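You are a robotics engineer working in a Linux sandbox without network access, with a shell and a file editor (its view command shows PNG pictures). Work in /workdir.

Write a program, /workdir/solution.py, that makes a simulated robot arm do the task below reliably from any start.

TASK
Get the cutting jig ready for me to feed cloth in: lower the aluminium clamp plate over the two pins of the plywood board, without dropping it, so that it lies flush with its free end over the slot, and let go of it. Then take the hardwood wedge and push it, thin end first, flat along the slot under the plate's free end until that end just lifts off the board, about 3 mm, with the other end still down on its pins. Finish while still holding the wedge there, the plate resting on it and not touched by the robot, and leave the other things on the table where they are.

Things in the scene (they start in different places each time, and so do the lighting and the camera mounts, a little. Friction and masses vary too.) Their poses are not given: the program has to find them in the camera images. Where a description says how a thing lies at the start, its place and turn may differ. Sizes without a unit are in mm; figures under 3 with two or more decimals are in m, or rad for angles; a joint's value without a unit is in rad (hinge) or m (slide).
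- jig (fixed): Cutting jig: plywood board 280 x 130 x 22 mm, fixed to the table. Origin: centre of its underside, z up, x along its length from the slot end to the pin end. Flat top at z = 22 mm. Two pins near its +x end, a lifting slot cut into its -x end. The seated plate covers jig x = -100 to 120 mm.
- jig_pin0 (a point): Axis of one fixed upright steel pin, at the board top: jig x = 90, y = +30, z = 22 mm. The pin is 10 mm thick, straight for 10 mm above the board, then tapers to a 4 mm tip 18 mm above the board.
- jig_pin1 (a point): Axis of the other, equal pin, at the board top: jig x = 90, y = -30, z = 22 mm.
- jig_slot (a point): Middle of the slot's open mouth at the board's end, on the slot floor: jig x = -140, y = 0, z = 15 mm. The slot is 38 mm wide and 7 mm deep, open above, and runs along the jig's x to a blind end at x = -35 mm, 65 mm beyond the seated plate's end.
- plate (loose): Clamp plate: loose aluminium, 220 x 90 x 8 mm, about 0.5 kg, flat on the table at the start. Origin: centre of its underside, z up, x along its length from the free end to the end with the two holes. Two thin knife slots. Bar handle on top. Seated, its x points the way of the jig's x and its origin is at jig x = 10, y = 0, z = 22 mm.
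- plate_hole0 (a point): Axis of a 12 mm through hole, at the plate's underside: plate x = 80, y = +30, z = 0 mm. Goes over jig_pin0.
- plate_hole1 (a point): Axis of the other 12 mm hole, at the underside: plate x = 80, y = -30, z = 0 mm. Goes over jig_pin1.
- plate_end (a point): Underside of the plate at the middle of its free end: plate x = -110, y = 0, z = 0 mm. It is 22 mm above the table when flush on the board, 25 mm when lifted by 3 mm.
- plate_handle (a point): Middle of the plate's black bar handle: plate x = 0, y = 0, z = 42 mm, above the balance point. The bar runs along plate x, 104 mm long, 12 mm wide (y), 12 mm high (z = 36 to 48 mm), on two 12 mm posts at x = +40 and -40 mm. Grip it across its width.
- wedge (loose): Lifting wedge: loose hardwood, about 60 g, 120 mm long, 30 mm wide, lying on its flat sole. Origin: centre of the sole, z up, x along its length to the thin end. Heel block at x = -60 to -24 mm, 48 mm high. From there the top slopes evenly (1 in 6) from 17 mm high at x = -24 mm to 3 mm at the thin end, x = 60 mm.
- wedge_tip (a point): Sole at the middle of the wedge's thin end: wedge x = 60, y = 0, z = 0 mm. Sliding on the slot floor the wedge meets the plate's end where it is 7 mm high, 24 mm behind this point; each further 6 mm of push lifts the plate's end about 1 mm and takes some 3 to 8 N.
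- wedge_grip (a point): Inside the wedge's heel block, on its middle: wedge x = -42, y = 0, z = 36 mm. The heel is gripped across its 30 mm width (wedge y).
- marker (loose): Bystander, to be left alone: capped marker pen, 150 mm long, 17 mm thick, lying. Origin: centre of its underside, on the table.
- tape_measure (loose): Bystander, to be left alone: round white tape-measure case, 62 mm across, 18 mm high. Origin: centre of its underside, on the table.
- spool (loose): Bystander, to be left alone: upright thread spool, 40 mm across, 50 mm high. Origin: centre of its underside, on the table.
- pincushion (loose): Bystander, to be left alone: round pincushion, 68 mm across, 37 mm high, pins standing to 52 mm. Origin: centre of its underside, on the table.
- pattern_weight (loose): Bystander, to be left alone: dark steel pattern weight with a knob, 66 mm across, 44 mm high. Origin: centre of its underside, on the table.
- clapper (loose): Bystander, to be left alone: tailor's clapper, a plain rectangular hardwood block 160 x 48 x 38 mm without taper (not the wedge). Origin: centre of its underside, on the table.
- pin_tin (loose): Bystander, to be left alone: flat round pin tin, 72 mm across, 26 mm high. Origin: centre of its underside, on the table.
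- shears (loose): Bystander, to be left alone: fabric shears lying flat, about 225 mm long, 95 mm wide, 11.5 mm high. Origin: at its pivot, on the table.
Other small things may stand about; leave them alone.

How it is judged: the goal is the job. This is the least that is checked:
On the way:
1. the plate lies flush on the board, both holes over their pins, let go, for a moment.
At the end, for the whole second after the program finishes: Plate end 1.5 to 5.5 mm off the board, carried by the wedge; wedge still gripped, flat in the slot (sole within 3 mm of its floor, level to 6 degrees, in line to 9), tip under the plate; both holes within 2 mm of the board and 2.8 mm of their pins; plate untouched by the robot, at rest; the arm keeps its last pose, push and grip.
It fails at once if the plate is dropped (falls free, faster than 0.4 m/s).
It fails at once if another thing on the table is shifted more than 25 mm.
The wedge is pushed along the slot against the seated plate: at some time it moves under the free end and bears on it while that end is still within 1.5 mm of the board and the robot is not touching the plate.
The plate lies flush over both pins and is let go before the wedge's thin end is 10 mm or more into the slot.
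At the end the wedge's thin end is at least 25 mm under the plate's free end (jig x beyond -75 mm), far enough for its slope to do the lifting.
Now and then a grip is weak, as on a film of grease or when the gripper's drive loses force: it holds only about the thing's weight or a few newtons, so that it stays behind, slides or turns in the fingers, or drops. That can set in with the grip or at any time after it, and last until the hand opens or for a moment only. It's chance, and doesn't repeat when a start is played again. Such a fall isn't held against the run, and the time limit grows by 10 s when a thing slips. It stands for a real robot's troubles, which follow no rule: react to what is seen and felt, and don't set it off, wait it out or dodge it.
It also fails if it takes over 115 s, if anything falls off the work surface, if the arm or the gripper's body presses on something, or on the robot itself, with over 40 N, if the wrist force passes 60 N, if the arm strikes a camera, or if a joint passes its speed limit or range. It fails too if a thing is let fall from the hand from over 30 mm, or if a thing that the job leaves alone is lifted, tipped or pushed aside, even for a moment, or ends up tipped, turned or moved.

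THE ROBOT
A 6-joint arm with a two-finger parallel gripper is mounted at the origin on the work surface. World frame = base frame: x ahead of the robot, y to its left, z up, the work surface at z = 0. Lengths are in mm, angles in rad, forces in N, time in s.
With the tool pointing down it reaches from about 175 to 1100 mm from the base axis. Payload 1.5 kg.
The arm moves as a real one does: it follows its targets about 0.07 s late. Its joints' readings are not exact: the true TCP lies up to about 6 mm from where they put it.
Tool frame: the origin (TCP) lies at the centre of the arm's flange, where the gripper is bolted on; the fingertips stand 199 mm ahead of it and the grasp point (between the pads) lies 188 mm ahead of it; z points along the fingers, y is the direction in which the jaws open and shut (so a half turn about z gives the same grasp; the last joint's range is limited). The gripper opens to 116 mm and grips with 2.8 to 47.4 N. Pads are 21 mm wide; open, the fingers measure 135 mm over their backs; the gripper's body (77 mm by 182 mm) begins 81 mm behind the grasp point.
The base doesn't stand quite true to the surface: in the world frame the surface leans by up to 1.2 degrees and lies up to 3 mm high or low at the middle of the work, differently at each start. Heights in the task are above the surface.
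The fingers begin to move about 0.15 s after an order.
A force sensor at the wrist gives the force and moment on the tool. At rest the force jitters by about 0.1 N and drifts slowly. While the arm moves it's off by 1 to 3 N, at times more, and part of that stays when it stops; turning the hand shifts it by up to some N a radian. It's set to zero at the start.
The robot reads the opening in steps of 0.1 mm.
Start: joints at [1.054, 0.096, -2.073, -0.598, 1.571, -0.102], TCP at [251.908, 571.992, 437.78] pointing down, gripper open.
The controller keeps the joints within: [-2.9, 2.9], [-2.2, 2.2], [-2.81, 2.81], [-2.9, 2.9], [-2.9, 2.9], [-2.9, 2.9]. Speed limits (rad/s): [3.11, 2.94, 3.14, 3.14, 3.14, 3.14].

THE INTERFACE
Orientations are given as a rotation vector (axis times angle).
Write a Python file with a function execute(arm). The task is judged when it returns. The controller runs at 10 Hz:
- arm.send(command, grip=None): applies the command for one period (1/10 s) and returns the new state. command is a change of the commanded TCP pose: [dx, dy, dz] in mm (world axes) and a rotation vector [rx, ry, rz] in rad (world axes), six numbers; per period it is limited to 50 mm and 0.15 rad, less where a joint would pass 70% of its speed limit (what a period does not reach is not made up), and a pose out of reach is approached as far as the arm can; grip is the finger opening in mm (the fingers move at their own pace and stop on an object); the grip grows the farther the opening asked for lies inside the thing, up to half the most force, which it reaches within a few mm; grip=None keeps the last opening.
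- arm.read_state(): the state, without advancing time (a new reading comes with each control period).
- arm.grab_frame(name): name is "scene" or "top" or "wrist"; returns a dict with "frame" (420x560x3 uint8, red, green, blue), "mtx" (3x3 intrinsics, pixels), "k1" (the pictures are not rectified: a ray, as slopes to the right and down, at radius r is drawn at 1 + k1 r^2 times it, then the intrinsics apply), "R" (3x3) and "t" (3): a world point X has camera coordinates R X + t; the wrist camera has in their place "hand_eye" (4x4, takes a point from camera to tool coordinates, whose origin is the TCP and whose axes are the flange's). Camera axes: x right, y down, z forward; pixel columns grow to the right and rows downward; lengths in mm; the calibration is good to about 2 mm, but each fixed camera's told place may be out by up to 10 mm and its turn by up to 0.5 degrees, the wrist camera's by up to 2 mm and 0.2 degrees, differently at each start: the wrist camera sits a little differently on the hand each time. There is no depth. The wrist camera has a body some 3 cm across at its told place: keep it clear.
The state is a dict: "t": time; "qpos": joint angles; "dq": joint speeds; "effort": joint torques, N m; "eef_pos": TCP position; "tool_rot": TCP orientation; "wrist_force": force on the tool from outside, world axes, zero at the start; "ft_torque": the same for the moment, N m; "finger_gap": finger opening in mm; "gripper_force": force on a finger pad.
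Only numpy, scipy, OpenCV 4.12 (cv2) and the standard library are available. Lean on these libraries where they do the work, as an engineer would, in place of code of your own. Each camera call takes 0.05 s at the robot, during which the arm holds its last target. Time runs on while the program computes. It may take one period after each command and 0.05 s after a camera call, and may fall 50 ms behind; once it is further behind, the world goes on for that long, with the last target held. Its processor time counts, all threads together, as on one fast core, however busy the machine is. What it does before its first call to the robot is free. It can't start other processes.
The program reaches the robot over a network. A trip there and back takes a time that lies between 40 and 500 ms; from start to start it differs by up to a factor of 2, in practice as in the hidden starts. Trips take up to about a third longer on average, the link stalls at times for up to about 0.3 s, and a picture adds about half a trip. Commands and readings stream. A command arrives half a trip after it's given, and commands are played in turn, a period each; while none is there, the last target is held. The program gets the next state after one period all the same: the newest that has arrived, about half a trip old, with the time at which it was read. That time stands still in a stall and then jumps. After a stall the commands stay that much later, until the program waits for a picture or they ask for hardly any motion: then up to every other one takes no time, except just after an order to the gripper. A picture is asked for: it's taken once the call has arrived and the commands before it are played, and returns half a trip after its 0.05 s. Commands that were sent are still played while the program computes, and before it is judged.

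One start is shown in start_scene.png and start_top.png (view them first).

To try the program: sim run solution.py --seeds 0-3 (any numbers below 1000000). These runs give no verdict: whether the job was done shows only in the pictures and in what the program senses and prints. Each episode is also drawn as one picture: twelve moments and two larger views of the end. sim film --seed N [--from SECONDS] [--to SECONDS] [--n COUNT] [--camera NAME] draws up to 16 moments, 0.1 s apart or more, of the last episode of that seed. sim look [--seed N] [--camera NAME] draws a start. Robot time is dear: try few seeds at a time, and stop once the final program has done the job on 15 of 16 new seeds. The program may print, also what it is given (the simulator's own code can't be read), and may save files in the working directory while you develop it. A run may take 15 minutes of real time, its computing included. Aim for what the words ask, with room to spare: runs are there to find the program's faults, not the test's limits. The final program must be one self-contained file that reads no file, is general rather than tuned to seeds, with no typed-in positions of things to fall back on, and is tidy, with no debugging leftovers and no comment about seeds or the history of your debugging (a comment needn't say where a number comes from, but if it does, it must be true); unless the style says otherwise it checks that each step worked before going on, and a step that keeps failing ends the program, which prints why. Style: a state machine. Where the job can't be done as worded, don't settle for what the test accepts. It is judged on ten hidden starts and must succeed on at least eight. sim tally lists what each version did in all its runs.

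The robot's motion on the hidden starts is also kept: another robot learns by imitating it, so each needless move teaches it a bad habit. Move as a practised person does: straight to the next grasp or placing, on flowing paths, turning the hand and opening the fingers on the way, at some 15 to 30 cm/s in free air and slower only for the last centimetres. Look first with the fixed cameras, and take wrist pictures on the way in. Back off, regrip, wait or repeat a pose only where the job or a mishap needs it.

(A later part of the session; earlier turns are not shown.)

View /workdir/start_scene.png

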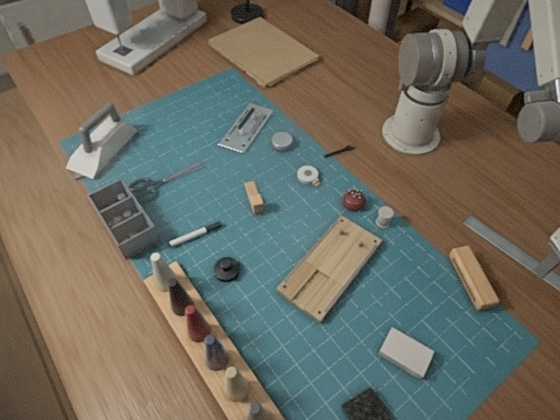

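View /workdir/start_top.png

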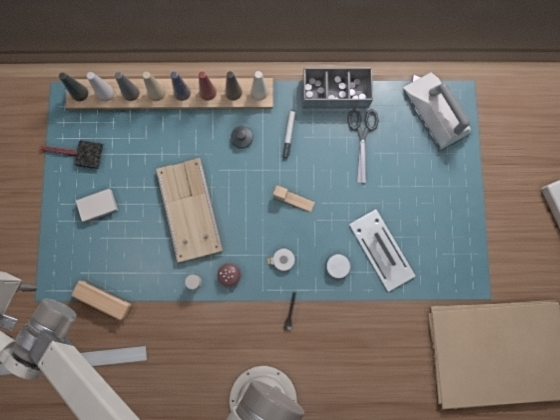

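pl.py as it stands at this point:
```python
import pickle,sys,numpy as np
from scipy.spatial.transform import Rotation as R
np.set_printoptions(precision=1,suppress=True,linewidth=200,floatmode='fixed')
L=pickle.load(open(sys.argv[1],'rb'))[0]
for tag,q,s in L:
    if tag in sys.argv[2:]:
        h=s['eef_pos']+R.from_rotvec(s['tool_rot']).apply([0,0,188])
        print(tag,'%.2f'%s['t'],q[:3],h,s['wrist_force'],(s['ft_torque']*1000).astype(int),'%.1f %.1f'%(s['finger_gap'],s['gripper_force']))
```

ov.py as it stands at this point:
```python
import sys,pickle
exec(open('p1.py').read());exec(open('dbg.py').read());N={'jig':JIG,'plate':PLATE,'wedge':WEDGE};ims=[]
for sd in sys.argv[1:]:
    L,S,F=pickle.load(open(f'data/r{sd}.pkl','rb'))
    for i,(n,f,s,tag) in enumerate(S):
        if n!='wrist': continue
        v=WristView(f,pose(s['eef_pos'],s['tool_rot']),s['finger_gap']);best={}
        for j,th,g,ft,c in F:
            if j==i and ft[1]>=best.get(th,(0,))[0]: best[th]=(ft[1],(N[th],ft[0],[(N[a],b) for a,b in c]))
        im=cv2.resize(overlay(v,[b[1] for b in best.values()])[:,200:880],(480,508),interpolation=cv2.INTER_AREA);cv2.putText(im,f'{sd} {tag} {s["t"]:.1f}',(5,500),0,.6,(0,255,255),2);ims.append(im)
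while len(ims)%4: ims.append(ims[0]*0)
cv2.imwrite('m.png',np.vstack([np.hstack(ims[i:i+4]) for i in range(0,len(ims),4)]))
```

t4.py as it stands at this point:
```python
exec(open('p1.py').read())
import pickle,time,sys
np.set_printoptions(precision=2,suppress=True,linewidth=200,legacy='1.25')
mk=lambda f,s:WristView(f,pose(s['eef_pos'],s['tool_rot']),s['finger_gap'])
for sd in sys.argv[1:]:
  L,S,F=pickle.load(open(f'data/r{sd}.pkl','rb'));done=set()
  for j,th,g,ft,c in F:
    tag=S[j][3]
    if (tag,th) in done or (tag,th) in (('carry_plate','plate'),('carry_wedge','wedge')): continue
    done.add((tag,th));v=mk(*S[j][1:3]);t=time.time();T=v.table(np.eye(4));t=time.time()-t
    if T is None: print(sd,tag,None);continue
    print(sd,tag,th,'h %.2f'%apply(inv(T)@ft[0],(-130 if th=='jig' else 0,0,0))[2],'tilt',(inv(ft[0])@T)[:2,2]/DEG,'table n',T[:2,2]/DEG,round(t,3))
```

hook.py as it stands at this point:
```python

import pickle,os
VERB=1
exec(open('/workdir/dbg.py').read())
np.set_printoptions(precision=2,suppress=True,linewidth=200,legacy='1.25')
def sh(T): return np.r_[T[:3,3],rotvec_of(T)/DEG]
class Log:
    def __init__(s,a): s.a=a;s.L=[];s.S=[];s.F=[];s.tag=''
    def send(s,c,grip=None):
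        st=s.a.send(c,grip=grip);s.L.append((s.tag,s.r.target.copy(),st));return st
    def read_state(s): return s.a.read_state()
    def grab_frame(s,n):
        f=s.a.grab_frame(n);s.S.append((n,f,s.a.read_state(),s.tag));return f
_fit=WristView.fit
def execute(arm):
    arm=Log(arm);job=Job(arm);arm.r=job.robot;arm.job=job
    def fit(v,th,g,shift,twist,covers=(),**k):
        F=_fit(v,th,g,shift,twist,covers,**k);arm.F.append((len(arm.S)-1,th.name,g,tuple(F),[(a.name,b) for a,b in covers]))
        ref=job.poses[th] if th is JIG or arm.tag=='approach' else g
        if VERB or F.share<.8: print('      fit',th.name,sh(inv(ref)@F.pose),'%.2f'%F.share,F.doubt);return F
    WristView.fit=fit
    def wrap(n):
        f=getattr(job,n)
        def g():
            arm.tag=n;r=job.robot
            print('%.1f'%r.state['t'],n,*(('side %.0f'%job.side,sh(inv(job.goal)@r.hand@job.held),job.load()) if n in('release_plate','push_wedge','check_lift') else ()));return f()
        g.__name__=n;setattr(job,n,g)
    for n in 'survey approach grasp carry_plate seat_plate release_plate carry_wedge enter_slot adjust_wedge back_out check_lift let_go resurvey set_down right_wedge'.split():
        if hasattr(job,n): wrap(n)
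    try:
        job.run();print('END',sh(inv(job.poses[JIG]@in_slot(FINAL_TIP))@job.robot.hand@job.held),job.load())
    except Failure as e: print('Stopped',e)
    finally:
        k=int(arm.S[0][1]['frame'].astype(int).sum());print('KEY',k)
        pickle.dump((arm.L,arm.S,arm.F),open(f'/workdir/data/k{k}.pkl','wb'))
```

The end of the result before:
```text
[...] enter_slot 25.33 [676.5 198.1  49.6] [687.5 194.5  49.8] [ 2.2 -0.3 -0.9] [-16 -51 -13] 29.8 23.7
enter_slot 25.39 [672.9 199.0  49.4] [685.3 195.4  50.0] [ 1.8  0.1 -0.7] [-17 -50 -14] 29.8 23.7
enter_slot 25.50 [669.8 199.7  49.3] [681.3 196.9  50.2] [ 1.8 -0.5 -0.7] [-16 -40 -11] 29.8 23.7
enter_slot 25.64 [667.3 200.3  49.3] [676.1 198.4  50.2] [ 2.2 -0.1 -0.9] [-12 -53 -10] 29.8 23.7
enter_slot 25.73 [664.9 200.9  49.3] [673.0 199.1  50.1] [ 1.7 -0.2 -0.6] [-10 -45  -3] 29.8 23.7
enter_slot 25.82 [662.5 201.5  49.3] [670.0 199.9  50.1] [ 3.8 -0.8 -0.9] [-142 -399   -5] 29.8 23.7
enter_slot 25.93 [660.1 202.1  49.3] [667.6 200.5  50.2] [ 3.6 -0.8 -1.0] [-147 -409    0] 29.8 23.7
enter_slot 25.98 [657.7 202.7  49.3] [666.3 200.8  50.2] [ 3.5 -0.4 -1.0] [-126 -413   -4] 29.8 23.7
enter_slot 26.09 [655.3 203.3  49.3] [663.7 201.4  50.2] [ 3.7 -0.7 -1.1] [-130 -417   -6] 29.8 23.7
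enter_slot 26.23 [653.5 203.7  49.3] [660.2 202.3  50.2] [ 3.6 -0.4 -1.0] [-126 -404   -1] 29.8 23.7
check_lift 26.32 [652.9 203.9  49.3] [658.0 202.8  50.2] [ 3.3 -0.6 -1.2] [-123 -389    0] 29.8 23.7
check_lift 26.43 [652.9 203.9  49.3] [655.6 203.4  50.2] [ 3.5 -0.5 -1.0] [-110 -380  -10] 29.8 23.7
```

```bash
cd /workdir; cat > an.py <<'E'
exec(open('solution.py').read())
import pickle,sys
np.set_printoptions(precision=1,suppress=True,linewidth=200,legacy='1.25')
mk=lambda f,s:WristView(f,pose(s['eef_pos'],s['tool_rot']),s['finger_gap'])
for sd in sys.argv[1:]:
    L,S,F=pickle.load(open(f'data/r{sd}.pkl','rb'));pk={}
    for tag,q,s in L: pk[tag]=max(pk.get(tag,0),round(norm(s['wrist_force'])))
    weak=[(t,round(s['t'],1),round(s['gripper_force'],1),round(s['finger_gap'],1)) for t,q,s in L if t in('carry_plate','carry_wedge','seat_plate','enter_slot','check_lift') and s['gripper_force']<22]
    out=''
    if S[-1][3]=='check_lift' and F[-1][1]=='jig':
        v=mk(*S[-1][1:3]);J=F[-1][3][0];W=F[-2][3][0]
        f=v.fit(PLATE,J@SEAT@pose((110,0,0),(0,3/220,0))@pose((-110,0,0)),(1,1,.05),(.2,1,.5),[(WEDGE,W)],pivot=(110,0,0))
        if f.share: out='plate-end lift seen %.1f (share %.2f)'%(apply(inv(J@SEAT)@f.pose,PLATE_POINTS)[2,2],f.share)
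    print(sd,{k:v for k,v in pk.items() if v>9},'q6max %.2f'%max(abs(l[2]['qpos'][5]) for l in L),weak[:6],out)
E
python3 an.py 3 4 5 6 7; python3 pl.py data/r5.pkl seat_plate release_plate | tail -n 16;python3 pl.py data/r5.pkl grasp carry_plate | sed -n 9,30p;python3 pl.py data/r7.pkl grasp carry_wedge | sed -n 28,45p
```

View /workdir/pics/film_37_4.png

```text
3 {'release_plate': 25, 'set_down': 19} q6max 2.63 [] 
4 {'release_plate': 22} q6max 2.72 [] plate-end lift seen 2.5 (share 1.00)
5 {'seat_plate': 13, 'release_plate': 30} q6max 2.76 [] 
6 {'release_plate': 27} q6max 2.62 [] plate-end lift seen 2.9 (share 0.94)
7 {'release_plate': 13} q6max 2.73 [('carry_wedge', 22.1, 6.7, 30.0)] plate-end lift seen 1.9 (share 0.97)
seat_plate 13.88 [534.4 212.2  65.5] [534.6 212.4  68.8] [-2.6 -2.5 -4.9] [-388  595   11] 11.9 23.7
seat_plate 13.99 [534.4 212.2  65.2] [534.6 212.4  67.5] [-3.1 -2.8 -4.6] [-454  754   20] 11.9 23.7
seat_plate 14.06 [534.4 212.2  65.0] [534.7 212.4  67.1] [-3.6 -3.1 -4.6] [-495  869   15] 11.9 23.7
seat_plate 14.19 [534.4 212.2  64.8] [534.7 212.5  66.7] [-4.4 -3.2 -4.3] [-550 1058   31] 11.9 23.7
seat_plate 14.27 [534.4 212.2  64.5] [534.7 212.5  66.6] [-4.7 -3.5 -4.4] [-583 1147   43] 11.9 23.7
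seat_plate 14.38 [534.4 212.2  64.3] [534.8 212.5  66.3] [-4.9 -3.5 -4.4] [-606 1229   46] 11.9 23.7
seat_plate 14.47 [534.4 212.2  64.0] [534.8 212.5  66.1] [-6.2 -4.1 -3.4] [-708 1444   57] 11.9 23.7
seat_plate 14.53 [534.4 212.2  63.8] [534.7 212.5  65.9] [-7.3 -4.3 -2.4] [-758 1598   68] 11.9 23.7
seat_plate 14.62 [534.4 212.2  63.5] [534.7 212.4  65.7] [-8.3 -4.7 -1.5] [-829 1781   71] 11.9 23.7
seat_plate 14.79 [534.4 212.2  63.3] [534.6 212.4  65.3] [-11.4  -5.7   0.9] [-992 2287   83] 11.9 23.7
release_plate 14.89 [534.4 212.2  63.0] [534.6 212.4  65.1] [-12.9  -6.4   2.7] [-1097  2613    92] 11.9 23.7
release_plate 14.99 [534.6 212.4  65.3] [534.5 212.4  64.9] [-15.3  -7.4   5.4] [-1330  3066    98] 11.9 23.7
release_plate 15.06 [534.6 212.4  65.3] [534.5 212.4  64.8] [-17.9  -9.1   8.4] [-1630  3535   109] 11.7 23.7
release_plate 15.16 [534.6 212.4  65.3] [534.5 212.3  64.7] [-21.3 -11.0  13.0] [-1958  4222   125] 11.7 23.7
release_plate 15.26 [534.6 212.4  65.3] [534.6 212.3  64.7] [-22.8 -11.7  14.9] [-2085  4544   130] 11.7 23.7
release_plate 15.39 [534.6 212.4  65.3] [534.9 212.8  64.9] [-0.3 -1.9 -1.1] [-154   45  -38] 16.2 0.0
grasp 7.08 [ 441.1 -340.8   40.4] [ 438.7 -339.6   88.2] [ 0.3 -0.5 -0.4] [-38 -57 -15] 46.0 0.0
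grasp 7.17 [ 441.2 -340.7   33.7] [ 440.1 -340.4   72.9] [-0.0  0.1  0.4] [-43 -61  -9] 46.0 0.0
grasp 7.28 [ 441.2 -340.7   30.5] [ 440.8 -340.7   58.0] [ 1.1 -0.9  0.7] [-53 -47 -15] 46.0 0.0
grasp 7.38 [ 441.2 -340.7   29.7] [ 440.7 -340.5   44.5] [ 1.3 -0.7 -0.1] [-43 -60 -17] 46.0 0.0
grasp 7.46 [ 441.2 -340.7   29.7] [ 440.5 -340.4   37.6] [ 1.1 -0.7 -0.2] [-37 -43 -27] 46.0 0.0
grasp 7.57 [ 441.2 -340.7   29.7] [ 440.7 -340.5   32.0] [ 0.8 -0.4 -0.1] [-35 -53 -18] 46.0 0.0
grasp 7.67 [ 441.2 -340.7   29.7] [ 441.1 -340.9   30.5] [ 0.9 -0.3 -0.1] [-45 -56 -15] 46.0 0.0
grasp 7.78 [ 441.2 -340.7   29.7] [ 441.3 -341.2   30.7] [ 1.0 -0.4  0.1] [-41 -47 -18] 46.0 0.0
grasp 7.88 [ 441.2 -340.7   29.7] [ 441.3 -341.2   30.7] [ 1.0 -0.2  0.2] [-44 -56 -20] 41.6 0.0
grasp 7.96 [ 441.2 -340.7   29.7] [ 441.3 -341.2   30.7] [ 0.6 -0.2 -0.0] [-43 -56 -15] 32.8 0.0
grasp 8.08 [ 441.2 -340.7   29.7] [ 441.3 -341.2   30.7] [ 0.8 -0.4  0.0] [-40 -47 -20] 16.7 0.0
grasp 8.18 [ 441.2 -340.7   29.7] [ 441.4 -341.1   30.6] [ 0.8 -0.1 -2.1] [ 33 -36 -20] 11.7 23.7
carry_plate 8.28 [ 441.2 -340.7   29.7] [ 441.4 -341.1   30.6] [ 0.8  0.1 -2.0] [ 10 -57 -20] 11.7 23.7
carry_plate 8.38 [ 441.2 -340.7   31.0] [ 441.4 -341.1   30.6] [ 0.9  0.2 -2.0] [ 14 -62 -17] 11.7 23.7
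carry_plate 8.48 [ 441.2 -340.7   36.1] [ 441.4 -341.1   30.6] [ 0.7 -0.0 -2.0] [ 10 -57 -23] 11.7 23.7
carry_plate 8.57 [ 441.2 -340.7   46.4] [ 441.4 -341.1   30.6] [ 0.9 -0.0 -2.0] [ 13 -52 -25] 11.7 23.7
carry_plate 8.68 [ 441.2 -340.7   60.6] [ 441.4 -341.0   30.6] [ 0.3 -1.0 -2.4] [-187   71  -14] 11.7 23.7
carry_plate 8.78 [ 441.2 -340.7   76.0] [ 441.5 -340.6   31.0] [ 1.6 -0.4 -5.7] [ -82 -105  -17] 11.7 23.7
carry_plate 8.88 [ 441.5 -338.6   90.2] [ 441.0 -339.8   35.9] [ 1.0  0.3 -6.2] [  2 -42 -21] 11.7 23.7
carry_plate 8.98 [ 442.9 -330.6  100.5] [ 442.0 -340.6   50.0] [ 0.5 -0.4 -5.5] [-66 -70 -24] 11.7 23.7
carry_plate 9.08 [ 445.6 -314.6  105.8] [ 442.5 -341.1   66.2] [ 0.4 -0.4 -4.8] [-64 -88 -26] 11.7 23.7
carry_plate 9.18 [ 449.3 -292.8  107.3] [ 442.4 -340.4   81.8] [ 0.7 -0.2 -4.8] [-77 -55 -32] 11.7 23.7
grasp 18.99 [595.1 -54.3  35.0] [597.0 -56.8  38.5] [-0.2 -1.0 -0.6] [-54   0 -18] 64.0 0.0
grasp 19.07 [595.1 -54.3  35.0] [596.3 -55.9  36.3] [ 0.0 -1.1 -0.3] [-56   4   0] 64.0 0.0
grasp 19.19 [595.1 -54.3  35.0] [596.0 -54.8  35.9] [ 0.0 -1.2 -0.3] [-58   8 -11] 64.0 0.0
grasp 19.29 [595.1 -54.3  35.0] [595.8 -54.4  35.8] [-0.1 -1.2 -0.0] [-50  14 -12] 60.3 0.0
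grasp 19.39 [595.1 -54.3  35.0] [595.6 -54.2  35.7] [ 0.1 -1.1  0.1] [-56   2 -18] 48.7 0.0
grasp 19.49 [595.1 -54.3  35.0] [595.5 -54.1  35.7] [-0.0 -1.2  0.0] [-61   4 -15] 35.8 0.0
grasp 19.59 [595.1 -54.3  35.0] [595.5 -54.2  35.7] [-0.1 -1.2 -0.0] [-58 -14 -11] 30.0 23.6
carry_wedge 19.68 [595.1 -54.3  35.0] [595.4 -54.2  35.7] [ 0.1 -1.1 -0.1] [-53 -22 -15] 30.0 23.6
carry_wedge 19.78 [595.1 -54.3  36.3] [595.4 -54.2  35.7] [-0.0 -1.1 -0.0] [-49 -27 -12] 30.0 23.6
carry_wedge 19.88 [595.1 -54.3  41.7] [595.4 -54.2  35.7] [ 0.0 -0.9  0.5] [-56 -35  -9] 30.0 23.6
carry_wedge 19.99 [595.1 -54.3  52.3] [595.5 -54.2  36.9] [-0.2 -0.9 -0.9] [-60  -4 -16] 30.0 23.6
carry_wedge 20.08 [595.1 -54.3  67.0] [594.5 -54.0  42.1] [-0.4 -0.7 -1.2] [-52  21 -11] 30.0 23.6
carry_wedge 20.18 [595.1 -54.1  82.7] [594.6 -54.0  53.5] [ 0.6 -0.6 -0.6] [-53  18 -11] 30.0 23.6
carry_wedge 20.28 [595.8 -52.8  96.5] [595.1 -54.1  71.1] [ 0.0 -0.7 -0.2] [-59  10  -5] 30.0 23.6
carry_wedge 20.38 [597.7 -48.7 106.2] [594.8 -53.9  85.1] [-0.1 -0.9 -0.6] [-63   3 -13] 30.0 23.6
carry_wedge 20.49 [601.2 -41.5 110.9] [593.2 -51.3  98.4] [-0.7 -1.3 -0.2] [-72  35 -14] 30.0 23.6
carry_wedge 20.59 [605.8 -32.0 112.1] [594.2 -46.4 106.4] [-0.3 -1.8 -0.6] [-79  28 -14] 30.0 23.6
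carry_wedge 20.69 [610.7 -21.9 112.3] [598.1 -38.8 110.5] [-0.2 -1.5 -1.1] [-69   6  -7] 30.0 23.6
```

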